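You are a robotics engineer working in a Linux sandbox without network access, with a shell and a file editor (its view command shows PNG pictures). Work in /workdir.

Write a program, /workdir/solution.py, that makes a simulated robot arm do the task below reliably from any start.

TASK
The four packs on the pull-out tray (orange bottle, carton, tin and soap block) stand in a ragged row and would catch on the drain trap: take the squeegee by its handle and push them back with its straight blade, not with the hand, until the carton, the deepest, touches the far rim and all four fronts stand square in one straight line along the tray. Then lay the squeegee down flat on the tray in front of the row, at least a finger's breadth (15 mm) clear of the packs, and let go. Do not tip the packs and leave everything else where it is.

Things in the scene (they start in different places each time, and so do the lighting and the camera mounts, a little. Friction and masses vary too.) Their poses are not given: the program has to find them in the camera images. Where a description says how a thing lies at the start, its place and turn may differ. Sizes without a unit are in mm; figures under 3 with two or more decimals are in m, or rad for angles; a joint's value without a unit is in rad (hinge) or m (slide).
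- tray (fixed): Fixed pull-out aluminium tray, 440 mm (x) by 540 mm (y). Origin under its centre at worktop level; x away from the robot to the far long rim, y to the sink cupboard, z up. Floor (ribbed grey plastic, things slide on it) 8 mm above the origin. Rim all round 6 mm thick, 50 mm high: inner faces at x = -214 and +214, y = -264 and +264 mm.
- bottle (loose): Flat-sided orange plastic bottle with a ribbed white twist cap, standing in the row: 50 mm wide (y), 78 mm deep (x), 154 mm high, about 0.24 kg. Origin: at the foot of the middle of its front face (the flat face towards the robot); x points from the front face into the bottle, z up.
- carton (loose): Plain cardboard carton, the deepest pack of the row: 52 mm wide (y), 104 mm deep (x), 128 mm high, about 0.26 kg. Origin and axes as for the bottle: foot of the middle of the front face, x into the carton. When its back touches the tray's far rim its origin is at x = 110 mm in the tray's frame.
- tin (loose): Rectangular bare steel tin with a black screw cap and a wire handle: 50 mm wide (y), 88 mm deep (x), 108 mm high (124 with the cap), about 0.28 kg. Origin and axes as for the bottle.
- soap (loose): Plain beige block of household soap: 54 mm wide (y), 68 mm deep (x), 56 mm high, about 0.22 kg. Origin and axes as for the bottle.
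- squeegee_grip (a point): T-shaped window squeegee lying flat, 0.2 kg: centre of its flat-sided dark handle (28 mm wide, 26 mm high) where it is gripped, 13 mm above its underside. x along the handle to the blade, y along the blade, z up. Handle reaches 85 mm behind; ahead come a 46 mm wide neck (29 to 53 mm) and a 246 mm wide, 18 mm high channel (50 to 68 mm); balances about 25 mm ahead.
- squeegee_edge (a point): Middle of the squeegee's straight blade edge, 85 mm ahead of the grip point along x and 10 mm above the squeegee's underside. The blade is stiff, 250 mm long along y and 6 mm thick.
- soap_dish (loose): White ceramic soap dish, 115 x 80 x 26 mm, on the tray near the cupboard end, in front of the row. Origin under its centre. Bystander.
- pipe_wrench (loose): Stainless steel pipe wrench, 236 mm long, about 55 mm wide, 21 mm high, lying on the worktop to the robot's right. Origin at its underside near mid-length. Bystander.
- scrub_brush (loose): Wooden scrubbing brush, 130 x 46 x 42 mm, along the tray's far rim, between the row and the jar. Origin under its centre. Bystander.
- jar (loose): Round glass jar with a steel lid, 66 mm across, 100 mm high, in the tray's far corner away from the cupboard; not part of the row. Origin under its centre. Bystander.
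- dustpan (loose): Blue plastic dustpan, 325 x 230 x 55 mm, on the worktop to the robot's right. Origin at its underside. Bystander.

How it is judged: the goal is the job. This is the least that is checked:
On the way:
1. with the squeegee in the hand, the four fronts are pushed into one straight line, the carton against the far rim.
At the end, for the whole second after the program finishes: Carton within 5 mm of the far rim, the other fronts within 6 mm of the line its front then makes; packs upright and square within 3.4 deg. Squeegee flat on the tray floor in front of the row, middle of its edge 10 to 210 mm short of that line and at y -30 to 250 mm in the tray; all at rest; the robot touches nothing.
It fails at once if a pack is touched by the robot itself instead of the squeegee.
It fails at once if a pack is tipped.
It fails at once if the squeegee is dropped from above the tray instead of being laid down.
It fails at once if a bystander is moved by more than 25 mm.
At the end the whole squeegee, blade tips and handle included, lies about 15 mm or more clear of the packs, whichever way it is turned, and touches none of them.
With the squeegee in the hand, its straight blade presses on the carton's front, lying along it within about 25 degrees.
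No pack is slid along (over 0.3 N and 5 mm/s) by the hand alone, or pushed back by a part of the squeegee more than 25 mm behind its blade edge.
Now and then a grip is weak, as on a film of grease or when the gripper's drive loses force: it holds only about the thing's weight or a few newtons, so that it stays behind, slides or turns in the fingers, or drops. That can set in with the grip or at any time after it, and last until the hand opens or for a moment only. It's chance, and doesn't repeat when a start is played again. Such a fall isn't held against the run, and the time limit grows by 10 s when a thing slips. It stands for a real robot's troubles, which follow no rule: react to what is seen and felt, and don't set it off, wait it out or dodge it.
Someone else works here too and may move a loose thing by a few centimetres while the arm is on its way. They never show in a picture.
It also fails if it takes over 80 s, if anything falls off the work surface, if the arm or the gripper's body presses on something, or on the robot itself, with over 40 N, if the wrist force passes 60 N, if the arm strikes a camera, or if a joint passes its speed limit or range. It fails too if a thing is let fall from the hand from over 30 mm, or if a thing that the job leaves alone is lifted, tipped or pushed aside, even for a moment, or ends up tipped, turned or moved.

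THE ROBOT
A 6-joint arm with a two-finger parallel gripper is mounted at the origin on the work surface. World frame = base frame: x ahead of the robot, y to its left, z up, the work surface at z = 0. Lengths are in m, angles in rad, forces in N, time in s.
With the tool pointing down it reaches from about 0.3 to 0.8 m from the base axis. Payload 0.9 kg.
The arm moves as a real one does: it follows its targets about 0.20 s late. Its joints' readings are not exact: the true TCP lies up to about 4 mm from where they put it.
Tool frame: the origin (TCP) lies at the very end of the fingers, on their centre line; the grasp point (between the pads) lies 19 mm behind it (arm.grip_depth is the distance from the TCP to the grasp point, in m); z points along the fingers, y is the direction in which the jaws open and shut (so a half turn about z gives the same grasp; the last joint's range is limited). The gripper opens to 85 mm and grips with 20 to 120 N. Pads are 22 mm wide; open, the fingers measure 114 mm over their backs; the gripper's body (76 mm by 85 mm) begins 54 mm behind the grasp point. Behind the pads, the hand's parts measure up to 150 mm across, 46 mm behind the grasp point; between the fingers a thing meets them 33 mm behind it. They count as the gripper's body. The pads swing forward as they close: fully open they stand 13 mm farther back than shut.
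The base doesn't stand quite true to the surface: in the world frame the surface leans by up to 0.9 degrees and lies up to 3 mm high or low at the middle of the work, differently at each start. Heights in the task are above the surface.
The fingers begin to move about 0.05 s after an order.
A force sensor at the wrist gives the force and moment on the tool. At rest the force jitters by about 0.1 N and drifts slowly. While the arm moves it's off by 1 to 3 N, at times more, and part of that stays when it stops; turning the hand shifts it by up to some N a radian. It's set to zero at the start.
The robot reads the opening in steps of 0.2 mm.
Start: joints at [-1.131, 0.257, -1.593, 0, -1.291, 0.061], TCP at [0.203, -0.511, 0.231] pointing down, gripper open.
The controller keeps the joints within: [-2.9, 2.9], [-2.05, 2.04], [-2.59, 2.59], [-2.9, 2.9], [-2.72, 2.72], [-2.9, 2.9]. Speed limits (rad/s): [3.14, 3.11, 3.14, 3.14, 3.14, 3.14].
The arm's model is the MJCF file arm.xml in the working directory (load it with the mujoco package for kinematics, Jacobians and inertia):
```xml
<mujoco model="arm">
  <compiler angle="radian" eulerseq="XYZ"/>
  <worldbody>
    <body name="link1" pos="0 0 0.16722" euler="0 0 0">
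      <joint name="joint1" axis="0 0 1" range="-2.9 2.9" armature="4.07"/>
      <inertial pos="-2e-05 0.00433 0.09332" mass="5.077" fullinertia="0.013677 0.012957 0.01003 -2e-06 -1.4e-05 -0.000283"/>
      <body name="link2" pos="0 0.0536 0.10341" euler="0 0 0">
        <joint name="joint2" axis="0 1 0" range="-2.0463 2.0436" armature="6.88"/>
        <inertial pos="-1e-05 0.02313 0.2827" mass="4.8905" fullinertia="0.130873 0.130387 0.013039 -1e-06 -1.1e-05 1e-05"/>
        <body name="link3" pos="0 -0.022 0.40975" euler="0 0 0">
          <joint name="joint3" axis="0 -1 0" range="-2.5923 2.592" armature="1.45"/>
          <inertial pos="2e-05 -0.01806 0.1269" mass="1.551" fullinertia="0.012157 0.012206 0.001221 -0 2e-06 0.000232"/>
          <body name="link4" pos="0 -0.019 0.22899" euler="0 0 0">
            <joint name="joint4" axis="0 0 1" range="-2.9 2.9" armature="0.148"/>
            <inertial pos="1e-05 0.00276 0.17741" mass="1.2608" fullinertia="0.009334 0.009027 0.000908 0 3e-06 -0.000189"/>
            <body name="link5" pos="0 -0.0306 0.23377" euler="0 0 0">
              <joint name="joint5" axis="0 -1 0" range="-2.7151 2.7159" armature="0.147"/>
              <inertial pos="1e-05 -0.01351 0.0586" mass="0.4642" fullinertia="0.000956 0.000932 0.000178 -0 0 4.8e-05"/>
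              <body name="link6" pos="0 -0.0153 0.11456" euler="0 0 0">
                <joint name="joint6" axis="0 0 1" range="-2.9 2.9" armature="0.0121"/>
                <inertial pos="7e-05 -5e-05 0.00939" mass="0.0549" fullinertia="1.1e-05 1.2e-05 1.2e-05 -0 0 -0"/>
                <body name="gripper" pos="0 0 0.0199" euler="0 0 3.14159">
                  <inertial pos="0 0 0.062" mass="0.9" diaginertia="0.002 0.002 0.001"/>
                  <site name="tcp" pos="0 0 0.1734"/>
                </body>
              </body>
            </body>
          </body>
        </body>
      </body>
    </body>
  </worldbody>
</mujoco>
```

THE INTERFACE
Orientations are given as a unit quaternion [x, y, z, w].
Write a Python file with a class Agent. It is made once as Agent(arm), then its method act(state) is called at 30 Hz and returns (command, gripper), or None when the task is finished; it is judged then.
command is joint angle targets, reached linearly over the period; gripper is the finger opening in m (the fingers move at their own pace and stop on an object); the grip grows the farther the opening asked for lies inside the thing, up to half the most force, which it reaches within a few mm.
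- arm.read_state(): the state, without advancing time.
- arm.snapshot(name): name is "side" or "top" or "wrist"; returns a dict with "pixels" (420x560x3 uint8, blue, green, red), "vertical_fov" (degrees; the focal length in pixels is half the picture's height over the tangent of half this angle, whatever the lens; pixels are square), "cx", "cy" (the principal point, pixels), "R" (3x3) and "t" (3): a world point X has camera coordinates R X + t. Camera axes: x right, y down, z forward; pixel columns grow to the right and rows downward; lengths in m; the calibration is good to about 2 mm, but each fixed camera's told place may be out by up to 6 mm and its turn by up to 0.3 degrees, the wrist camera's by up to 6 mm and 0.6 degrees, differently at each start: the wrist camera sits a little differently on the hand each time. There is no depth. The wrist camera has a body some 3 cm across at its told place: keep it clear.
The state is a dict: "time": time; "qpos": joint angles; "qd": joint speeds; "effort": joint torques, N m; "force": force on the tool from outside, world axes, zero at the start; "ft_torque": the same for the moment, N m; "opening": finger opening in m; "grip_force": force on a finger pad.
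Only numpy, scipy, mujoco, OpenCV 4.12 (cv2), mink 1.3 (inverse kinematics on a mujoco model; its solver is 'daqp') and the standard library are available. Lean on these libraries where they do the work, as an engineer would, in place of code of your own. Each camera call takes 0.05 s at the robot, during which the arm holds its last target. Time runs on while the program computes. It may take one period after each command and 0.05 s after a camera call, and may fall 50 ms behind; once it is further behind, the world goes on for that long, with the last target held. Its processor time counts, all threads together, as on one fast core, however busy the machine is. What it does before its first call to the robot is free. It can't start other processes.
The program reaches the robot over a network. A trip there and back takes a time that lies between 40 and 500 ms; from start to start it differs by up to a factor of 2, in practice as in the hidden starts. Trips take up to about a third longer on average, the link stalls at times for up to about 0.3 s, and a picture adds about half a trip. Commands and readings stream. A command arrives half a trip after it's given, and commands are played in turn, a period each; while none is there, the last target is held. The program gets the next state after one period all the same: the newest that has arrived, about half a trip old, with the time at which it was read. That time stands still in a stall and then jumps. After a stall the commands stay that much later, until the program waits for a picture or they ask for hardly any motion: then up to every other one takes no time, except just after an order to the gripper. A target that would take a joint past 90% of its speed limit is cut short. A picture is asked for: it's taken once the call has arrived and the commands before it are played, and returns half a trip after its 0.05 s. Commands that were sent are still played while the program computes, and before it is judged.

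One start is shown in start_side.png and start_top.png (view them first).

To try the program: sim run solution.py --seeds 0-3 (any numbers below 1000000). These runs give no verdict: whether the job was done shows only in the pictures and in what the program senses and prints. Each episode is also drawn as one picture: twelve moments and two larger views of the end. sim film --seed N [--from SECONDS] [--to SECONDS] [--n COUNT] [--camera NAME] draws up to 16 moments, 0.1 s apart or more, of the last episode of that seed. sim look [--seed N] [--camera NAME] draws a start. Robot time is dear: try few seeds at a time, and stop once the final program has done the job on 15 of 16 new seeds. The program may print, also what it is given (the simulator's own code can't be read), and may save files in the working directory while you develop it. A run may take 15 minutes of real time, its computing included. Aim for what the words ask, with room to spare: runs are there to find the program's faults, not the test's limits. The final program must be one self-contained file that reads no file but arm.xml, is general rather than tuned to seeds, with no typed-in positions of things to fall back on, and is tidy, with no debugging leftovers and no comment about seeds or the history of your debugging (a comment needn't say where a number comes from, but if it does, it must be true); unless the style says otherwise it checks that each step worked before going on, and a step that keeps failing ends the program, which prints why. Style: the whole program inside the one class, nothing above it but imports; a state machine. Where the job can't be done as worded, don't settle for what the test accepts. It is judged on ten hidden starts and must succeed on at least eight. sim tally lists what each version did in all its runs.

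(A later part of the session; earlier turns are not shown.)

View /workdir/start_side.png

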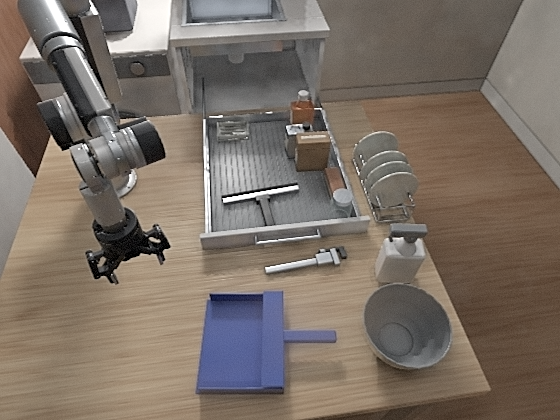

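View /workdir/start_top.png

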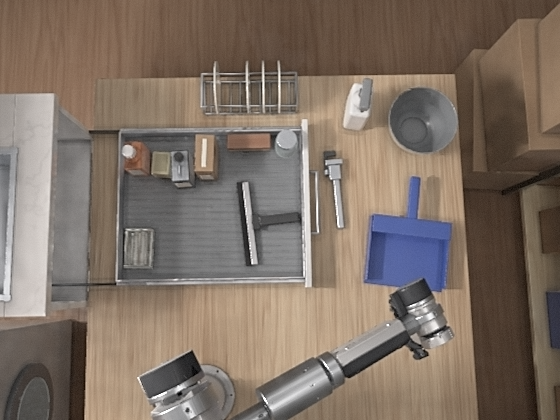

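```bash
cd /workdir; cat > solution.py <<'E'
import cv2
import mink
import mujoco
import numpy as np
from scipy.interpolate import BPoly
from scipy.optimize import differential_evolution, least_squares
from scipy.spatial.transform import Rotation


class Agent:
    """Squares the row of packs with the squeegee, then lays the squeegee down.

    A state machine. Each state is a generator that yields once per control period and
    returns the name of the next state:

        survey > approach > inspect > grasp > lift > carry > push > seat > check_row
               > lay_down > confirm > done

    A slipped grip leads through `regrip` back to `inspect`; a step that keeps failing leads
    to `give_up`. Poses are 4x4 matrices in the tray's frame, with z = 0 on the tray's floor,
    unless they are called world poses. The hand's frame sits at the TCP with x towards the
    wrist camera and z back up the fingers.
    """

    PERIOD = 1 / 30
    MAX_TRIES = 4

    # The scene. Sizes are depth (x), width (y) and the height of the top face.
    FLOOR = 0.008
    RIM_X, RIM_Y, RIM_TOP = 0.214, 0.264, 0.042
    PACKS = {'bottle': (0.078, 0.050, 0.112), 'carton': (0.104, 0.052, 0.128),
             'soap': (0.068, 0.054, 0.056), 'tin': (0.088, 0.050, 0.108)}
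    BYSTANDERS = {'soap_dish': (0.115, 0.080, 0.026), 'scrub_brush': (0.046, 0.130, 0.042),
                  'jar': (0.066, 0.066, 0.100)}
    LINE = RIM_X - PACKS['carton'][0]
    EDGE, HALF_BLADE, HANDLE_WIDTH = 0.085, 0.125, 0.028

    # The hand leans back so that it and its camera stay well behind the blade.
    LEAN = np.radians(20)
    GRIP_AHEAD, GRIP_HEIGHT = 0.005, 0.008
    WIDE, AJAR, SHUT = 0.085, 0.052, 0.015

    # Heights of the TCP for the three looks at the squeegee, and of the carried squeegee.
    HIGH, MIDDLE, LOW, HOVER = 0.24, 0.075, 0.036, 0.012
    RUN_UP, STOP_SHORT, REST_GAP = 0.022, 0.006, 0.045

    def __init__(self, arm):
        self.arm = arm
        self.kinematics = mink.Configuration(mujoco.MjModel.from_xml_path('arm.xml'))
        self.tcp_task = mink.FrameTask('tcp', 'site', position_cost=1.0, orientation_cost=0.5)
        self.flip = np.diag([1.0, -1.0, -1.0, 1.0])
        self.grip_pose = self.pose(self.GRIP_AHEAD, 0, self.GRIP_HEIGHT, 0, -self.LEAN)

        self.state, self.routine = 'survey', None
        self.failures = {}
        self.reason = None
        self.sensed = None
        self.joints = None
        self.jaws = self.WIDE

        self.tray = np.eye(4)            # world pose, as the arm's own readings place it
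        self.tray_from_top = np.eye(4)   # world pose, as the top camera places it
        self.lens_fix = np.eye(4)        # told wrist camera frame to true one
        self.mount = None                # hand frame to told wrist camera frame
        self.things = {}                 # last seen pose of each pack and bystander
        self.squeegee = None             # last seen pose of the squeegee lying loose
        self.held = None                 # squeegee in the hand's frame, for steering the blade
        self.seated_grip = None          # the same as the wrist camera saw it, to detect slip
        self.row_done = False

    def act(self, state):
        self.sensed = state
        if self.joints is None:
            self.joints = np.array(state['qpos'])
        while self.state != 'done':
            if self.routine is None:
                self.routine = getattr(self, self.state)()
            try:
                next(self.routine)
                return self.joints, self.jaws
            except StopIteration as finished:
                self.state, self.routine = finished.value, None
        return None

    def retry(self, problem, state):
        """Name the state that deals with a problem, or give up if it keeps coming back."""
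        self.failures[problem] = self.failures.get(problem, 0) + 1
        if self.failures[problem] >= self.MAX_TRIES:
            self.reason = f'{problem} ({self.MAX_TRIES} times)'
            return 'give_up'
        print(f"{self.sensed['time']:.1f} s: {problem}; going to {state}")
        return state

    # ------------------------------------------------------------------ states

    def survey(self):
        """Find the tray and all that is on it from above, before the arm is in the way."""
        yield
        self.tray_from_top = np.eye(4)
        tray = self.find_tray(self.picture('top'))
        if tray is None:
            return self.retry('tray not found', 'survey')
        self.tray = self.tray_from_top = tray
        view = self.picture('top')
        self.squeegee = self.find_squeegee(view)
        missing = self.find_things(view, [*self.PACKS, *self.BYSTANDERS])
        if self.squeegee is None:
            missing.append('squeegee')
        if missing:
            return self.retry(f"{', '.join(missing)} not found", 'survey')
        return 'approach'

    def approach(self):
        """Look from high above the squeegee, and tie the wrist camera to the hand and tray."""
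        above = self.over_handle(self.HIGH)
        self.jaws = self.WIDE if self.hand()[2, 3] > 0.15 else self.AJAR
        if self.jaws != self.WIDE:
            yield from self.move(self.at_height(self.HIGH), 0.25)
            self.jaws = self.WIDE
        yield from self.move(above, 0.45)
        yield from self.hold(0.4)
        view = self.picture('wrist')
        if self.mount is None:
            view = self.calibrate_wrist(view)
            if view is None:
                return self.retry('fingers or tray rim not seen by the wrist camera', 'approach')
        found = self.find_squeegee(view)
        if found is None:
            found = self.find_squeegee(self.picture('top'))
        if found is None:
            return self.retry('squeegee not seen from above', 'approach')
        self.squeegee = found
        return 'inspect'

    def inspect(self):
        """Come down over the handle in two stages, with a fresh look at each."""
        self.jaws = self.AJAR
        for height, speed in ((self.MIDDLE, 0.25), (self.LOW, 0.10)):
            yield from self.move(self.over_handle(height), speed)
            yield from self.hold(0.3)
            found = self.find_squeegee(self.picture('wrist'), near=self.squeegee)
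            if found is None:
                return self.retry('squeegee not under the hand', 'approach')
            shift = self.blade_shift(found, self.squeegee)
            self.squeegee = found
            if shift > 0.015:
                yield from self.move(self.at_height(self.MIDDLE), 0.15)
                return self.retry('squeegee is not where it was', 'inspect')
        return 'grasp'

    def grasp(self):
        target = self.over_handle(self.GRIP_HEIGHT)
        yield from self.move(self.over_handle(self.LOW), 0.05)
        arrived = yield from self.move(target, 0.05, self.bump_watch(8.0))
        if not arrived:
            yield from self.move(self.at_height(self.MIDDLE), 0.10)
            return self.retry('fingers met something beside the handle', 'inspect')
        yield from self.hold(0.25)
        self.jaws = self.SHUT
        yield from self.wait_for(self.grip_is_firm, 2.0)
        self.held = self.seated_grip = np.linalg.inv(self.grip_pose)
        if not self.grip_is_firm():
            return self.retry('no firm grip on the handle', 'regrip')
        return 'lift'

    def lift(self):
        yield from self.move(self.shifted(z=self.HOVER), 0.04)
        yield from self.hold(0.3)
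        seen = self.squeegee_in_hand(tolerance=0.006)
        if seen is None:
            return self.retry('squeegee did not come up with the hand', 'regrip')
        self.seated_grip = seen
        return 'carry'

    def carry(self):
        """Take the squeegee, just above the floor, round to the front of the row."""
        self.find_things(self.picture('top'), [*self.PACKS, 'soap_dish'])
        path = self.plan_path(self.hand() @ self.held, self.run_up_pose())
        if path is None:
            yield
            return self.retry('no clear way to the front of the row', 'carry')
        arrived = yield from self.follow([p @ np.linalg.inv(self.held) for p in path], 0.18,
                                         self.load_watch())
        yield from self.hold(0.3)
        if self.squeegee_in_hand() is None:
            return self.retry('squeegee slipped on the way', 'regrip')
        if not arrived:
            return self.retry('load on the hand changed on the way', 'carry')
        return 'check_row' if self.row_done else 'push'

    def push(self):
        """Square the blade to the tray and sweep the packs to just short of the line."""
        view = self.picture('top')
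        self.find_things(view, self.PACKS)
        if not self.sight_blade(view):
            yield
            return self.retry('blade not seen from above', 'push')
        start, now = self.run_up_pose(), self.hand() @ self.held
        if abs(start[1, 3] - now[1, 3]) > 0.015:
            return self.retry('row is not where it was', 'carry')
        yield from self.move(self.hand_for(now[0, 3] + self.EDGE, start[1, 3]), 0.04)
        goal = self.hand_for(self.LINE - self.STOP_SHORT, start[1, 3])
        arrived = yield from self.move(goal, 0.04, self.bump_watch(12.0))
        yield from self.hold(0.3)
        if self.squeegee_in_hand() is None:
            yield from self.move(self.shifted(x=-self.RUN_UP), 0.05)
            return self.retry('squeegee slipped in the push', 'regrip')
        return 'seat' if arrived else 'check_row'

    def seat(self):
        """Push on slowly until the far rim is felt through the carton."""
        touched = yield from self.creep([1, 0, 0], 2.5 * self.STOP_SHORT, 6.0, lead=0.0035)
        if not touched:
            print('far rim not felt')
        return 'check_row'

    def check_row(self):
        """Draw the blade back to where it will lie, and see whether the row stands right."""
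        now = self.hand() @ self.held
        yield from self.move(self.hand_for(self.LINE - self.REST_GAP, now[1, 3]), 0.08)
        yield from self.hold(0.3)
        fault = self.row_fault(self.picture('top'))
        self.row_done = fault is None
        if self.squeegee_in_hand() is None:
            if self.row_done:
                print('squeegee slipped after the push')
                return 'lay_down'
            return self.retry('squeegee slipped in the push', 'regrip')
        if fault:
            return self.retry(f'row not straight: {fault}', 'push')
        return 'lay_down'

    def lay_down(self):
        yield from self.set_down()
        yield from self.move(self.at_height(self.MIDDLE), 0.12)
        return 'confirm'

    def confirm(self):
        """With the hand clear, check the squeegee and the row once more."""
        yield from self.hold(0.3)
        found = self.find_squeegee(self.picture('wrist'), near=self.squeegee)
        if found is None:
            return self.retry('squeegee not under the hand', 'approach')
        self.squeegee = found
        view = self.picture('top')
        fault = self.row_fault(view)
        if fault:
            self.row_done = False
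            return self.retry(f'row not straight: {fault}', 'inspect')
        outline = self.apply(found, self.outline())
        edge = self.apply(found, [self.EDGE, 0, 0])
        gap = min(self.things[name][0, 3] for name in self.PACKS) - outline[:, 0].max()
        if gap < 0.022 or edge[0] < self.LINE - 0.19 or not -0.02 < edge[1] < 0.24:
            return self.retry('squeegee does not lie clear in front of the row', 'inspect')
        print(f'done: row in line, squeegee {1000 * gap:.0f} mm clear of it')
        return 'done'

    def regrip(self):
        """Put the squeegee down and let go, so as to take it afresh."""
        yield from self.set_down()
        yield from self.move(self.at_height(self.MIDDLE), 0.15)
        yield from self.hold(0.3)
        found = self.find_squeegee(self.picture('wrist'), near=self.squeegee)
        if found is None:
            return 'approach'
        self.squeegee = found
        return 'inspect'

    def give_up(self):
        print(f'giving up: {self.reason}')
        if self.held is not None:
            yield from self.set_down()
            yield from self.move(self.at_height(self.MIDDLE), 0.12)
        yield from self.hold(0.3)
        return 'done'

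    # ------------------------------------------------------------------ steps shared by states

    def set_down(self):
        """Lower the squeegee until the floor is felt, and open the fingers."""
        height = self.hand()[2, 3] - self.grip_pose[2, 3] - self.squeegee[2, 3]
        if self.sensed['opening'] > 0.7 * self.HANDLE_WIDTH and height > 0.002:
            drop = max(height - 0.007, 0.0)
            yield from self.move(self.shifted(z=-drop), 0.03)
            touched = yield from self.creep([0, 0, -1], height - drop + 0.007, 2.5, lead=0.0025)
            if not touched:
                print('floor not felt under the squeegee')
        self.squeegee = self.level(self.hand() @ self.held)
        self.jaws, self.held = self.AJAR, None
        yield from self.wait_for(lambda: self.sensed['opening'] > self.AJAR - 0.008, 2.0)

    def over_handle(self, height):
        return self.squeegee @ self.pose(z=height - self.GRIP_HEIGHT) @ self.grip_pose

    def hand_for(self, edge_x, edge_y):
        """The hand pose that holds the blade square to the tray, its middle at the given place."""
        height = (self.hand() @ self.held)[2, 3]
        return self.pose(edge_x - self.EDGE, edge_y, height) @ np.linalg.inv(self.held)

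    def run_up_pose(self):
        """Where the squeegee starts its push: centred on the row, a little in front of it."""
        fronts = np.array([self.things[name][:2, 3] for name in self.PACKS])
        middle = (fronts[:, 1].min() + fronts[:, 1].max()) / 2
        middle = min(middle, self.RIM_Y - self.HALF_BLADE - 0.010)
        gap = self.REST_GAP if self.row_done else self.RUN_UP
        return self.pose(fronts[:, 0].min() - gap - self.EDGE, middle,
                         (self.hand() @ self.held)[2, 3])

    def row_fault(self, view):
        """What is wrong with the row, or None."""
        missing = self.find_things(view, self.PACKS)
        if missing:
            return f'{missing[0]} not seen'
        line = self.things['carton'][0, 3]
        if line < self.LINE - 0.004:
            return 'carton short of the rim'
        for name in self.PACKS:
            x, _, _, yaw, _, _ = self.coordinates(self.things[name])
            if abs(x - line) > 0.005:
                return f'{name} out of line'
            if abs(yaw) > np.radians(3.4):
                return f'{name} askew'
        return None

    def grip_is_firm(self):
        return (abs(self.sensed['opening'] - self.HANDLE_WIDTH) < 0.004
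                and self.sensed['grip_force'] > 35)

    def bump_watch(self, limit):
        """An alarm for a new force on the hand or, once it holds the squeegee, a failing grip."""
        before = np.array(self.sensed['force'])
        return lambda: (np.linalg.norm(self.sensed['force'] - before) > limit
                        or (self.held is not None and not self.grip_is_firm()))

    def load_watch(self):
        """The bump alarm, and one for the squeegee's weight leaving the hand."""
        bumped, moments = self.bump_watch(8.0), []

        def alarm():
            jaw_axis = self.forward(self.sensed['qpos'])[:3, 1]
            moments.append(jaw_axis @ self.sensed['ft_torque'])
            return bumped() or np.median(moments[:6]) - np.median(moments[-9:]) > 0.09
        return alarm

    # ------------------------------------------------------------------ motion

    def forward(self, joints):
        """World pose of the hand."""
        self.kinematics.update(np.asarray(joints))
        return self.kinematics.get_transform_frame_to_world('tcp', 'site').as_matrix() @ self.flip

    def hand(self, joints=None):
        """Pose of the hand at the given joint angles, by default the commanded ones."""
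        return np.linalg.inv(self.tray) @ self.forward(self.joints if joints is None else joints)

    def shifted(self, **offset):
        return self.pose(**offset) @ self.hand()

    def at_height(self, height):
        return self.shifted(z=height - self.hand()[2, 3])

    def command(self, hand):
        self.kinematics.update(self.joints)
        self.tcp_task.set_target(mink.SE3.from_matrix(self.tray @ hand @ self.flip))
        for _ in range(5):
            step = mink.solve_ik(self.kinematics, [self.tcp_task], 1.0, 'daqp', 1e-6)
            self.kinematics.integrate_inplace(step, 1.0)
            if np.abs(step).max() < 1e-4:
                break
        self.joints = self.kinematics.q.copy()

    def move(self, target, speed, alarm=None):
        return (yield from self.follow([self.hand(), target], speed, alarm))

    def follow(self, poses, speed, alarm=None):
        """Ease the hand through the poses at up to `speed`; False if the alarm stops it."""
        points = np.array([self.coordinates(pose) for pose in poses])
        steps = np.diff(points, axis=0) * [1, 1, 1, 0.2, 0.2, 0.2]
        along = np.r_[0, np.cumsum(np.linalg.norm(steps, axis=1))]
        if along[-1] < 0.0003:
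            return True
        count = int(np.ceil(max(np.pi / 2 * along[-1] / speed, 0.3) / self.PERIOD))
        for distance in along[-1] * (1 - np.cos(np.pi * np.arange(1, count + 1) / count)) / 2:
            self.command(self.pose(*[np.interp(distance, along, axis) for axis in points.T]))
            yield
            if alarm is not None and alarm():
                return False
        return True

    def creep(self, direction, distance, limit, lead):
        """Advance slowly until a force of `limit` opposes; False if none does.

        The target never leads the measured hand by more than `lead`, which bounds the force
        of the contact however late the readings arrive.
        """
        start, direction = self.hand(), np.array(direction, float)

        def progress():
            return (self.hand(self.sensed['qpos'])[:3, 3] - start[:3, 3]) @ direction

        yield from self.wait_for(lambda: progress() > -0.001, 1.0)
        before, travel = np.array(self.sensed['force']), 0.0
        world_direction = self.tray[:3, :3] @ direction
        for _ in range(int((distance / 0.002 + 1.0) / self.PERIOD)):
            if (before - self.sensed['force']) @ world_direction > limit:
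                self.command(self.pose(*direction * (progress() + 0.0005)) @ start)
                yield
                return True
            if progress() > distance - 0.001:
                break
            travel = min(travel + 0.004 * self.PERIOD, progress() + lead, distance)
            self.command(self.pose(*direction * travel) @ start)
            yield
        return False

    def hold(self, seconds):
        for _ in range(round(seconds / self.PERIOD)):
            yield

    def wait_for(self, condition, seconds):
        for _ in range(round(seconds / self.PERIOD)):
            if condition():
                return
            yield

    def outline(self):
        """Points round the squeegee, in its own frame."""
        across, along = np.linspace(-1, 1, 13) * self.HALF_BLADE, np.linspace(-0.085, 0.04, 7)
        return np.array([(x, y, 0) for x in (0.05, self.EDGE) for y in across]
                        + [(x, y, 0) for x in along for y in (-0.016, 0.016)])

    def clearance_maps(self, cell):
        """Distance to the nearest obstacle over the tray: at floor level, and at the hand's."""
        low = np.zeros((round(0.8 / cell),) * 2, np.uint8)
        tall = np.ones_like(low)

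        def draw(image, corners, value):
            cv2.fillConvexPoly(image, np.rint((corners[:, 1::-1] + 0.4) / cell).astype(np.int32), value)

        draw(low, self.rectangle(-self.RIM_X, self.RIM_X, -self.RIM_Y, self.RIM_Y, 0), 1)
        for name, (depth, width, height) in {**self.PACKS, **self.BYSTANDERS}.items():
            corners = self.apply(self.things[name], self.rectangle(0, depth, -width / 2, width / 2, 0))
            for image in (low, tall) if height > 0.05 else (low,):
                draw(image, corners, 0)
        return cell * np.array([cv2.distanceTransform(free, cv2.DIST_L2, 5)
                                - cv2.distanceTransform(1 - free, cv2.DIST_L2, 5) for free in (low, tall)])

    def plan_path(self, start, goal):
        """Squeegee poses along a short curve that keeps clear of everything, or None."""
        cell = 0.002
        maps = self.clearance_maps(cell)
        hand = [(x, y, 1) for x in (-0.06, 0.02) for y in (-0.07, 0.07)]
        x, y, level = np.vstack([self.outline(), hand]).T
        ends = np.array([self.coordinates(pose)[[0, 1, 3]] for pose in (start, goal)])

        def curves(inner, count):
            inner = inner.reshape(3, 3, -1)
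            first, last = (np.broadcast_to(end[None, :, None], inner[:1].shape) for end in ends)
            return BPoly(np.concatenate([first, inner, last])[:, None], [0, 1])(np.linspace(0, 1, count))

        def clearance(curve):
            px, py, yaw = (curve[:, i, :, None] for i in range(3))
            cos, sin = np.cos(yaw), np.sin(yaw)
            rows, columns = (np.clip((v + 0.4) / cell + 0.5, 0, len(maps[0]) - 1).astype(int)
                             for v in (px + cos * x - sin * y, py + sin * x + cos * y))
            return maps[level.astype(int), rows, columns].min(axis=-1)

        def cost(inner):
            curve = curves(inner, 28)
            steps = np.linalg.norm(np.diff(curve, axis=0) * [[1], [1], [0.2]], axis=1)
            crowding = np.exp(-np.maximum(clearance(curve), -0.03) / 0.012)
            return (steps * (1 + 15 * (crowding[1:] + crowding[:-1]))).sum(axis=0) + (steps ** 2).sum(axis=0)

        straight = np.linspace(ends[0], ends[1], 5)[1:-1].ravel()
        spread = np.tile([0.2, 0.2, 0.8], 3)
        best = differential_evolution(cost, np.c_[straight - spread, straight + spread], x0=straight,
                                      popsize=8, maxiter=45, seed=0, polish=False,
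                                      vectorized=True, updating='deferred')
        curve = curves(best.x, 60)
        room = clearance(curve)[:, 0]
        if room.min() < min(0.006, room[0] - cell):
            return None
        return [self.pose(px, py, start[2, 3], yaw) for px, py, yaw in curve[..., 0]]

    # ------------------------------------------------------------------ finding things

    def picture(self, camera):
        shot = self.arm.snapshot(camera)
        self.sensed = self.arm.read_state()
        return self.make_view(shot, camera)

    def make_view(self, shot, camera):
        """A picture's log-colour channels and its projection from the tray's frame."""
        told = np.eye(4)
        told[:3, :3], told[:3, 3] = shot['R'], shot['t']
        focal = len(shot['pixels']) / 2 / np.tan(np.radians(shot['vertical_fov']) / 2)
        logs = np.log(cv2.GaussianBlur(shot['pixels'].astype(np.float32), (0, 0), 0.6) + 12)
        blue, green, red = cv2.split(logs)
        return {'told': told, 'focal': focal, 'centre': np.array([shot['cx'], shot['cy']]),
                'camera': self.lens_fix @ told @ self.tray if camera == 'wrist' else told @ self.tray_from_top,
                'light': (red + 2 * green + blue) / 4, 'red': red - green, 'yellow': green - blue,
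                'wood': np.clip((red - blue - 0.05) / 0.25, 0, 1)}

    def find_tray(self, view):
        """World pose of the tray: a grey rectangle on the wooden worktop."""
        sides = [(-0.245, -0.225, -0.27, 0.27), (0.225, 0.245, -0.27, 0.27),
                 (-0.22, 0.22, 0.27, 0.285), (-0.22, 0.22, -0.303, -0.288)]
        rims = [(-0.225, -0.205, -0.27, 0.27), (0.205, 0.225, -0.27, 0.27),
                (-0.22, 0.22, 0.255, 0.27), (-0.22, 0.22, -0.288, -0.273)]
        patches = [(*side, 0.25) for side in sides] + [(*rim, -0.25) for rim in rims]
        patches.append((-0.2, 0.1, -0.25, 0.25, -0.5))
        score, pose = self.search(view, [(view['wood'], self.FLOOR + self.RIM_TOP, patches)],
                                  (0.25, 0.8, -0.35, 0.35), np.arange(-12, 13, 2), 0.005)
        pose, support = self.fit_tray(view, pose @ self.pose(z=self.FLOOR))
        return pose if score > 0.25 and support > 0.5 else None

    def fit_tray(self, view, pose):
        rim = self.loop(self.rectangle(-0.2255, 0.2255, -0.288, 0.27, self.RIM_TOP), -1)
        return self.fit(view, view['wood'], rim, pose, (0.01, 0.01, 0.004, 0.02, 0, 0),
                        (self.pixels(view, pose, 0.02), 4, 3), spacing=0.008)

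    def calibrate_wrist(self, view):
        """Correct the wrist camera by the open fingers it shows, then the tray by its rim."""
        mount = view['told'] @ self.forward(self.sensed['qpos'])
        gap, tip = self.sensed['opening'] / 2, 0.013
        edges = []
        for side in (1, -1):
            pad = [(0.011, side * (gap + 0.006), tip), (0.011, side * gap, tip),
                   (-0.011, side * gap, tip), (-0.011, side * gap, tip + 0.025)]
            edges += [(a, b, -side) for a, b in zip(pad, pad[1:])]
        pads, support = self.fit({**view, 'camera': mount}, view['light'], edges, np.eye(4),
                                 (0.004, 0.004, 0.004, 0.005, 0, 0), (24, 10, 4, 3), spacing=0.001)
        lens_fix = mount @ pads @ np.linalg.inv(mount)
        view = {**view, 'camera': lens_fix @ view['told'] @ self.tray}
        tray, rim_support = self.fit_tray(view, np.eye(4))
        if support < 0.5 or rim_support < 0.3:
            return None
        self.mount, self.lens_fix, self.tray = mount, lens_fix, self.tray @ tray
        return {**view, 'camera': view['camera'] @ tray}

    def squeegee_edges(self):
        half, channel = self.HALF_BLADE, 0.068
        blade = self.loop(self.rectangle(channel, self.EDGE, -half, half, 0.013), -1)
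        neck = self.loop(self.rectangle(0.029, 0.053, -0.023, 0.023, 0.024), -1)
        handle = self.loop(self.rectangle(-0.085, 0.029, -0.014, 0.014, 0.025), -1)
        return (blade[:3] + [((channel, half, 0.016), (channel, -half, 0.016), -1)]
                + neck[:3] + [handle[0], handle[2], handle[3]])

    def find_squeegee(self, view, near=None):
        """Pose of the squeegee lying on the floor, anywhere in the tray or near a given pose."""
        light = self.relative(view, 'light')
        patches = [(0.068, 0.085, -0.125, 0.125, -1.0), (0.05, 0.068, -0.123, 0.123, 0.6),
                   (0.087, 0.097, -0.125, 0.125, 0.4), (-0.085, 0.05, -0.014, 0.014, -0.8),
                   (-0.085, 0.025, 0.018, 0.03, 0.4), (-0.085, 0.025, -0.03, -0.018, 0.4)]
        if near is None:
            area, yaws = (-0.19, 0.15, -0.24, 0.24), np.arange(-60, 151, 3)
        else:
            x, y, _, yaw, _, _ = self.coordinates(near)
            area, yaws = (x - 0.06, x + 0.06, y - 0.06, y + 0.06), np.degrees(yaw) + np.arange(-24, 25, 2)
        floor = 0.0 if near is None else near[2, 3]
        score, pose = self.search(view, [(np.clip(light, -0.8, 0.6), floor + 0.016, patches)], area, yaws, 0.003)
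        pose, support = self.fit(view, light, self.squeegee_edges(), pose @ self.pose(z=floor),
                                 (0.01, 0.01, 0.004, 0.05, 0, 0), self.reaches(view, pose, 0.008))
        return pose if score > 0.4 and support > 0.5 else None

    def sight_blade(self, view):
        """Measure the held blade against the tray in the top picture, and steer by that."""
        expected = self.hand(self.sensed['qpos']) @ self.held
        pose, support = self.fit(view, view['light'], self.squeegee_edges()[:4], expected,
                                 (0.01, 0.01, 0, 0.02, 0, 0), (4, 3, 2))
        if support < 0.7 or self.blade_shift(pose, expected) > 0.012:
            return False
        self.held = self.held @ np.linalg.inv(expected) @ pose
        return True

    def squeegee_in_hand(self, tolerance=0.003):
        """The squeegee's pose in the hand by the wrist camera, or None if it has slipped."""
        view = {**self.picture('wrist'), 'camera': self.lens_fix @ self.mount}
        pose, support = self.fit(view, view['light'], self.squeegee_edges(), self.seated_grip,
                                 (0.004, 0.002, 0.004, 0.02, 0, 0), (20, 8, 3), spacing=0.003)
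        in_place = support > 0.6 and self.blade_shift(pose, self.seated_grip) < tolerance
        return pose if in_place and self.grip_is_firm() else None

    def looks(self, view):
        """Layers (picture, height, weighted patches) that tell each pack and bystander apart."""
        light, red, yellow = (self.relative(view, key) for key in ('light', 'red', 'yellow'))
        vivid, hue = np.clip(np.hypot(red, yellow) / 0.22, 0, 1), np.degrees(np.arctan2(yellow, red))
        orange, brown, beige = (vivid * np.exp(-0.5 * ((hue - middle) / spread) ** 2)
                                for middle, spread in ((33, 14), (54, 14), (88, 20)))
        light = np.clip(light, -0.8, 0.9)
        slope = np.hypot(*np.gradient(light))
        edgy = slope / (slope + 0.08)

        def face(name, weight, surround=0.0, margin=0.008):
            depth, width, _ = {**self.PACKS, **self.BYSTANDERS}[name]
            return self.spot(0, depth, -width / 2, width / 2, weight, surround, margin)

        def border(name):
            depth, width, _ = {**self.PACKS, **self.BYSTANDERS}[name]
            return self.spot(0.002, depth - 0.002, 0.002 - width / 2, width / 2 - 0.002, -0.3, 1.0, 0.004)

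        return {
            'bottle': [(orange, 0.112, face('bottle', 1.0, -0.3)), (edgy, 0.112, border('bottle')),
                       (light - vivid, 0.154, self.spot(0.027, 0.051, -0.012, 0.012, 0.5, -0.5, 0.012))],
            'carton': [(brown, 0.128, face('carton', 1.0, -0.3)), (edgy, 0.128, border('carton')),
                       (light - vivid, 0.128, self.spot(0.012, 0.092, -0.006, 0.006, 1.0, -1.0, 0.008))],
            'soap': [(beige, 0.056, face('soap', 1.2, -0.8)), (edgy, 0.056, border('soap'))],
            'tin': [(-vivid, 0.108, face('tin', 0.7)), (edgy, 0.108, border('tin')),
                    (-light, 0.124, self.spot(0.055, 0.077, -0.011, 0.011, 0.7, -0.4, 0.008)),
                    (edgy, 0.120, [(0.017, 0.046, -0.005, 0.005, 0.5)]),
                    (light, 0.050, self.spot(-0.003, 0.003, -0.018, 0.018, 0.3, -0.3, 0.005))],
            'soap_dish': [(light, 0.026, face('soap_dish', 1.0, -1.0)), (edgy, 0.026, face('soap_dish', 1.0)),
                          (edgy, 0.026, border('soap_dish'))],
            'scrub_brush': [(orange, 0.042, face('scrub_brush', 1.2, -1.0))],
            'jar': [(light - vivid, 0.100, self.spot(0.006, 0.06, -0.027, 0.027, 1.0, -0.6, 0.012)),
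                    (edgy, 0.100, border('jar'))]}

    def find_things(self, view, names):
        """Update the poses of the named things from a top picture; return those not seen."""
        row = (-0.03, 0.15, -0.07, 0.245)
        areas = {'soap_dish': (-0.215, -0.06, 0.08, 0.23), 'scrub_brush': (0.09, 0.175, -0.2, -0.03),
                 'jar': (0.08, 0.155, -0.235, -0.16)}
        looks, seen = self.looks(view), {}
        for name in names:
            taken = [pose[1, 3] for other, pose in seen.items() if other in self.PACKS and name in self.PACKS]
            score, pose = self.search(view, looks[name], areas.get(name, row), np.arange(-12, 13, 4), 0.002, taken)
            if score > 0.3:
                seen[name] = pose
        colours = cv2.merge([view['light'], 2 * view['red'], 2 * view['yellow']])
        for name in set(seen) & set(self.PACKS):
            seen[name] = self.fit_pack(view, colours, name, seen)
        self.things.update(seen)
        return [name for name in names if name not in seen]

    def fit_pack(self, view, colours, name, seen):
        """Refine a pack's pose on its edges, leaving out what its neighbours hide."""
        depth, width, height = self.PACKS[name]
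        edges = self.loop(self.rectangle(0, depth, -width / 2, width / 2, height), 0)
        if name == 'carton':
            edges += self.loop(self.rectangle(0.012, 0.092, -0.0064, 0.0064, height), 0)
        hidden = np.zeros(colours.shape[:2], np.uint8)
        for other in set(seen) & set(self.PACKS) - {name}:
            d, w, h = self.PACKS[other]
            if h > height:
                body = np.vstack([self.rectangle(0, d, -w / 2, w / 2, z) for z in (height, h)])
                hull = cv2.convexHull(np.rint(self.project(view, seen[other], body)).astype(np.int32))
                cv2.fillConvexPoly(hidden, hull, 1)
        hidden = cv2.dilate(hidden, np.ones((3, 3), np.uint8))
        return self.fit(view, colours, edges, seen[name], (0.003, 0.003, 0, 0.06, 0, 0), (2, 2, 2),
                        spacing=0.003, hidden=hidden)[0]

    # ------------------------------------------------------------------ image tools

    def project(self, view, pose, points):
        seen = self.apply(view['camera'] @ pose, points)
        return seen[..., :2] / seen[..., 2:] * view['focal'] + view['centre']

    def pixels(self, view, pose, length):
        """How many pixels a length spans at a pose."""
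        return length * view['focal'] / (view['camera'] @ pose)[2, 3]

    def reaches(self, view, pose, length):
        first = max(self.pixels(view, pose, length), 3)
        return first, max(first / 2, 2), 2

    @staticmethod
    def sample(image, where):
        """Image values at pixel positions; NaN outside the picture."""
        return cv2.remap(image, where.astype(np.float32), None, cv2.INTER_LINEAR,
                         borderMode=cv2.BORDER_CONSTANT, borderValue=(np.nan,) * 4)

    def relative(self, view, channel):
        """A channel less its usual value on the tray's floor, which cancels the lighting."""
        x, y = np.meshgrid(np.linspace(-0.2, 0.1, 40), np.linspace(-0.25, 0.25, 60))
        floor = self.sample(view[channel], self.project(view, np.eye(4), np.dstack([x, y, 0 * x])))
        return view[channel] - np.nanmedian(floor)

    def search(self, view, layers, area, yaws, cell, taken=()):
        """Best score and level pose of a template within an area, away from the `taken` ys.

        Each layer is rectified at its own height, and scores the weighted means of its patches.
        """
        patches = np.vstack([layer[2] for layer in layers])
        low, high = patches[:, [0, 2]].min(axis=0), patches[:, [1, 3]].max(axis=0)
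        size = np.rint((high - low) / cell).astype(int)
        templates = [np.zeros(size, np.float32) for _ in layers]
        for template, layer in zip(templates, layers):
            for x0, x1, y0, y1, weight in layer[2]:
                (i0, j0), (i1, j1) = np.rint(([[x0, y0], [x1, y1]] - low) / cell).astype(int)
                template[i0:i1, j0:j1] += weight / ((i1 - i0) * (j1 - j0))
        best = (-np.inf, np.eye(4))
        for yaw in np.radians(yaws):
            turn = self.pose(yaw=yaw)
            corners = self.apply(turn.T, self.rectangle(*area, 0))[:, :2]
            first = corners.min(axis=0)
            count = np.ceil((corners.max(axis=0) - first) / cell).astype(int) + 1
            scores = 0
            for template, (image, height, _) in zip(templates, layers):
                plane = view['camera'] @ turn @ self.pose(*(first + low + cell / 2), height)
                warp = np.c_[plane[:3, 1] * cell, plane[:3, 0] * cell, plane[:3, 3]]
                warp[:2] = view['focal'] * warp[:2] + np.outer(view['centre'], warp[2])
                flat = cv2.warpPerspective(image.astype(np.float32), warp, tuple((count + size - 1)[::-1]),
                                           flags=cv2.INTER_LINEAR | cv2.WARP_INVERSE_MAP)
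                scores = scores + cv2.matchTemplate(flat, template, cv2.TM_CCORR)
            x, y = np.tensordot(turn[:2, :2], np.indices(count) * cell + first[:, None, None], 1)
            allowed = (area[0] <= x) & (x <= area[1]) & (area[2] <= y) & (y <= area[3])
            for other in taken:
                allowed &= np.abs(y - other) > 0.046
            index = np.unravel_index(np.where(allowed, scores, -np.inf).argmax(), scores.shape)
            if allowed[index] and scores[index] > best[0]:
                best = (scores[index], self.pose(x[index], y[index], 0, yaw))
        return best

    def fit(self, view, image, edges, pose, sigma, reaches, spacing=0.005, hidden=None):
        """Refine a pose until the model's edges lie on the picture's; also the share that does.

        An edge is (from, to, sign): +1 if the image is brighter on its left, -1 if darker, 0 if
        either. `sigma` is how far each coordinate is likely to be out, 0 to keep it fixed.
        """
        points, ahead, signs = [], [], []
        for a, b, sign in edges:
            count = max(round(np.linalg.norm(np.subtract(b, a)) / spacing), 3)
            line = np.linspace(a, b, count + 2)
            points.append(line[1:-1])
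            ahead.append(line[2:])
            signs += [sign] * count
        points, ahead, signs = np.vstack(points), np.vstack(ahead), np.array(signs)[:, None]
        change, sigma, support = np.zeros(6), np.array(sigma), 0.0
        for reach in reaches:
            current = pose @ self.pose(*change * sigma)
            where = self.project(view, current, points)
            tangent = self.project(view, current, ahead) - where
            normal = tangent[:, ::-1] * [1, -1] / np.linalg.norm(tangent, axis=1, keepdims=True)
            offsets = np.arange(-reach - 0.5, reach + 0.6, 0.5)
            profile = np.atleast_3d(self.sample(image, where[:, None] + offsets[:, None] * normal[:, None]))
            slope = profile[:, 2:] - profile[:, :-2]
            strength = np.where(signs == 0, np.linalg.norm(slope, axis=2), signs * slope[..., 0])
            visible = np.isfinite(strength).all(axis=1)
            if hidden is not None:
                visible &= self.sample(hidden.astype(np.float32), where[None])[0] < 0.5
            strength, offsets = np.maximum(np.nan_to_num(strength), 0), offsets[1:-1]
            peak = (strength * np.exp(-0.5 * (offsets / reach) ** 2)).argmax(axis=1)
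            mass = strength ** 2 * (np.abs(offsets - offsets[peak, None]) < 1.1) + 1e-12
            target = where + normal * ((mass @ offsets) / mass.sum(axis=1))[:, None]
            contrast = strength[np.arange(len(peak)), peak]
            weight = visible * contrast / (contrast + 0.05)

            def misses(trial):
                placed = self.project(view, pose @ self.pose(*trial * sigma), points)
                return ((placed - target) * normal).sum(axis=1)

            change = least_squares(lambda trial: np.r_[weight * misses(trial), trial], change,
                                   loss='soft_l1', f_scale=0.5, max_nfev=12, xtol=1e-3).x
            support = np.sum((weight > 0.3) & (np.abs(misses(change)) < 1.5)) / max(visible.sum(), 10)
        return pose @ self.pose(*change * sigma), support

    # ------------------------------------------------------------------ geometry

    @staticmethod
    def pose(x=0.0, y=0.0, z=0.0, yaw=0.0, pitch=0.0, roll=0.0):
        matrix = np.eye(4)
        matrix[:3, :3] = Rotation.from_euler('ZYX', [yaw, pitch, roll]).as_matrix()
        matrix[:3, 3] = x, y, z
        return matrix

    @staticmethod
    def coordinates(pose):
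        return np.r_[pose[:3, 3], Rotation.from_matrix(pose[:3, :3]).as_euler('ZYX')]

    def level(self, pose):
        return self.pose(*self.coordinates(pose)[:4])

    @staticmethod
    def apply(pose, points):
        return np.asarray(points) @ pose[:3, :3].T + pose[:3, 3]

    def blade_shift(self, pose, other):
        """How far the blade's tips lie apart between two poses of the squeegee."""
        tips = [(self.EDGE, y, 0.01) for y in (-self.HALF_BLADE, self.HALF_BLADE)]
        return np.linalg.norm(self.apply(pose, tips) - self.apply(other, tips), axis=1).max()

    @staticmethod
    def rectangle(x0, x1, y0, y1, z):
        """Corners, anticlockwise seen from above."""
        return np.array([(x0, y0, z), (x1, y0, z), (x1, y1, z), (x0, y1, z)], float)

    @staticmethod
    def loop(corners, sign):
        return [(a, b, sign) for a, b in zip(corners, np.roll(corners, -1, axis=0))]

    @staticmethod
    def spot(x0, x1, y0, y1, inside, around, margin):
        """Patches that weigh a rectangle by `inside` and the band round it by `around`."""
        inner = (x1 - x0) * (y1 - y0)
        outer = (x1 - x0 + 2 * margin) * (y1 - y0 + 2 * margin)
        return [(x0, x1, y0, y1, inside - around * inner / (outer - inner)),
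                (x0 - margin, x1 + margin, y0 - margin, y1 + margin, around * outer / (outer - inner))]
E
cat > t_top.py <<'E'
import sys,time,pickle,cv2,numpy as np
from solution import Agent
P=pickle.load(open('data/probe_0.pkl','rb'))[0]
class A(Agent):
    def search(s,*a,**k):
        r=super().search(*a,**k); s.sc.append(round(float(r[0]),2)); return r
    def fit(s,*a,**k):
        r=super().fit(*a,**k); s.su.append(round(float(r[1]),2)); return r
def draw(a,v,px,sq=None,path=None,K=3):
    c=a.project(v,np.eye(4),[0,0,0]); x0,y0=max(int(c[0])-105,0),max(int(c[1])-85,0)
    im=cv2.resize(px[y0:y0+170,x0:x0+210],None,fx=K,fy=K,interpolation=cv2.INTER_CUBIC)
    def poly(T,pts,col): cv2.polylines(im,[np.rint(((a.project(v,T,pts)-[x0,y0]+.5)*K-.5)*8).astype('i4')],True,col,1,cv2.LINE_AA,3)
    poly(np.eye(4),a.rectangle(-.214,.214,-.264,.264,.042),(0,255,0))
    for n,(d,w,h) in {**a.PACKS,**a.BYSTANDERS}.items():
        if n in a.things: poly(a.things[n],a.rectangle(0,d,-w/2,w/2,h),(255,255,0) if n!='tin' else (255,0,255))
    if sq is not None:
        poly(sq,a.rectangle(.068,.085,-.125,.125,.013),(0,0,255)); poly(sq,a.rectangle(-.085,.029,-.014,.014,.026),(0,0,255))
    for p in (path or [])[4::5]:
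        poly(p,[(.085,-.125,0),(.085,.125,0),(.085,0,0),(-.085,0,0),(.085,0,0)],(0,255,255))
    return im
if __name__=='__main__':
  ims=[]
  for s in range(int(sys.argv[1]),int(sys.argv[2])+1):
    a=A(None); a.sc=[];a.su=[]; shot=dict(P,pixels=cv2.imread(f'tops/{s}.png')); t=time.process_time()
    a.tray_from_top=a.find_tray(a.make_view(shot,'top')); t1=time.process_time()
    v=a.make_view(shot,'top'); sq=a.find_squeegee(v);t2=time.process_time(); m=a.find_things(v,[*a.PACKS,*a.BYSTANDERS]);t3=time.process_time()
    print(s,a.sc,a.su,m,np.round([t1-t,t2-t1,t3-t2],2),[tuple((a.coordinates(a.things[n])[[0,1,3]]*[1000,1000,57.3]).round().astype(int).tolist()) for n in a.things if n in a.PACKS or n=='soap_dish'])
    ims.append(draw(a,v,shot['pixels'],sq))
  cv2.imwrite('m.png',np.vstack([np.hstack(ims[i:i+3]) for i in range(0,len(ims),3)]))
E
export OMP_NUM_THREADS=1 OPENBLAS_NUM_THREADS=1; python3 t_top.py 1 12
```

View /workdir/m.png

```text
1 [0.67, 0.89, 1.7, 1.84, 1.12, 1.09, 1.72, 0.72, 0.85] [0.98, 0.97, 1.0, 1.0, 1.0, 1.0] [] [0.11 0.33 0.4 ] [(85, 141, -2), (84, 206, 3), (54, 9, -1), (64, 76, 4), (-178, 206, 4)]
2 [0.73, 0.95, 1.57, 1.96, 0.9, 0.96, 1.59, 0.59, 0.81] [0.98, 0.94, 1.0, 0.95, 0.99, 0.88] [] [0.18 0.32 0.73] [(67, 202, -1), (60, 5, 2), (76, 71, 0), (67, 138, 3), (-187, 201, 4)]
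3 [0.67, 1.0, 1.4, 1.96, 1.01, 0.98, 1.38, 0.66, 0.73] [0.98, 0.98, 0.91, 0.98, 1.0, 1.0] [] [0.1  0.32 0.41] [(81, 142, -3), (70, 9, 0), (66, 75, 4), (80, 205, 1), (-190, 213, -4)]
4 [0.72, 1.02, 1.4, 2.0, 0.98, 0.8, 1.56, 0.65, 0.7] [0.96, 0.97, 1.0, 0.91, 0.55, 1.0] [] [0.08 0.34 0.64] [(59, 203, 2), (94, 75, 3), (96, 139, 4), (-29, -69, 0), (-183, 206, 0)]
5 [0.56, 0.93, 1.58, 1.9, 0.8, 0.94, 1.6, 0.66, 0.53] [0.98, 0.87, 1.0, 0.98, 0.91, 0.98] [] [0.1  0.35 0.41] [(68, 5, 3), (93, 141, 5), (79, 207, -7), (109, 72, 1), (-176, 208, -4)]
6 [0.59, 0.84, 1.67, 2.02, 0.98, 0.87, 1.8, 0.54, 0.47] [0.98, 0.93, 0.96, 0.98, 0.88, 1.0] [] [0.1  0.34 0.34] [(79, 8, -4), (50, 78, 4), (89, 207, -5), (86, 139, -2), (-189, 208, 0)]
7 [0.67, 0.97, 1.57, 1.88, 0.87, 0.88, 1.66, 0.73, 0.71] [0.98, 0.95, 1.0, 0.99, 0.99, 1.0] [] [0.11 0.37 0.5 ] [(48, 13, -3), (82, 210, 0), (64, 75, -4), (72, 142, 3), (-181, 208, 0)]
8 [0.6, 1.09, 1.5, 1.86, 0.85, 1.01, 1.5, 0.78, 0.77] [0.99, 0.94, 1.0, 0.98, 1.0, 0.89] [] [0.11 0.36 0.4 ] [(67, 5, -1), (59, 71, -3), (86, 140, -4), (78, 208, 0), (-181, 206, 0)]
9 [0.71, 0.89, 1.63, 1.89, 1.06, 1.12, 1.65, 0.59, 0.61] [0.99, 0.95, 1.0, 0.98, 0.92, 0.99] [] [0.09 0.34 0.41] [(65, 208, -1), (75, 73, 3), (97, 141, 6), (91, 13, 2), (-175, 206, 0)]
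10 [0.68, 0.83, 1.56, 1.85, 0.98, 0.79, 1.39, 0.64, 0.65] [0.95, 0.94, 1.0, 0.98, 0.88, 1.0] [] [0.1  0.36 0.61] [(77, 9, 3), (88, 72, 4), (88, 142, 4), (110, 223, -7), (-185, 208, 0)]
11 [0.67, 0.91, 1.57, 1.69, 1.05, 0.85, 1.59, 0.56, 0.89] [0.98, 0.86, 0.9, 1.0, 0.61, 0.99] [] [0.11 0.34 0.29] [(93, 74, -2), (89, 208, 1), (69, 9, -2), (6, -63, -5), (-185, 206, 0)]
12 [0.59, 0.88, 1.62, 1.78, 0.83, 1.1, 1.9, 0.66, 0.87] [0.98, 0.84, 0.98, 1.0, 1.0, 1.0] [] [0.06 0.22 0.39] [(57, 202, -4), (63, 12, 4), (69, 74, 3), (61, 141, -4), (-180, 204, 4)]
```

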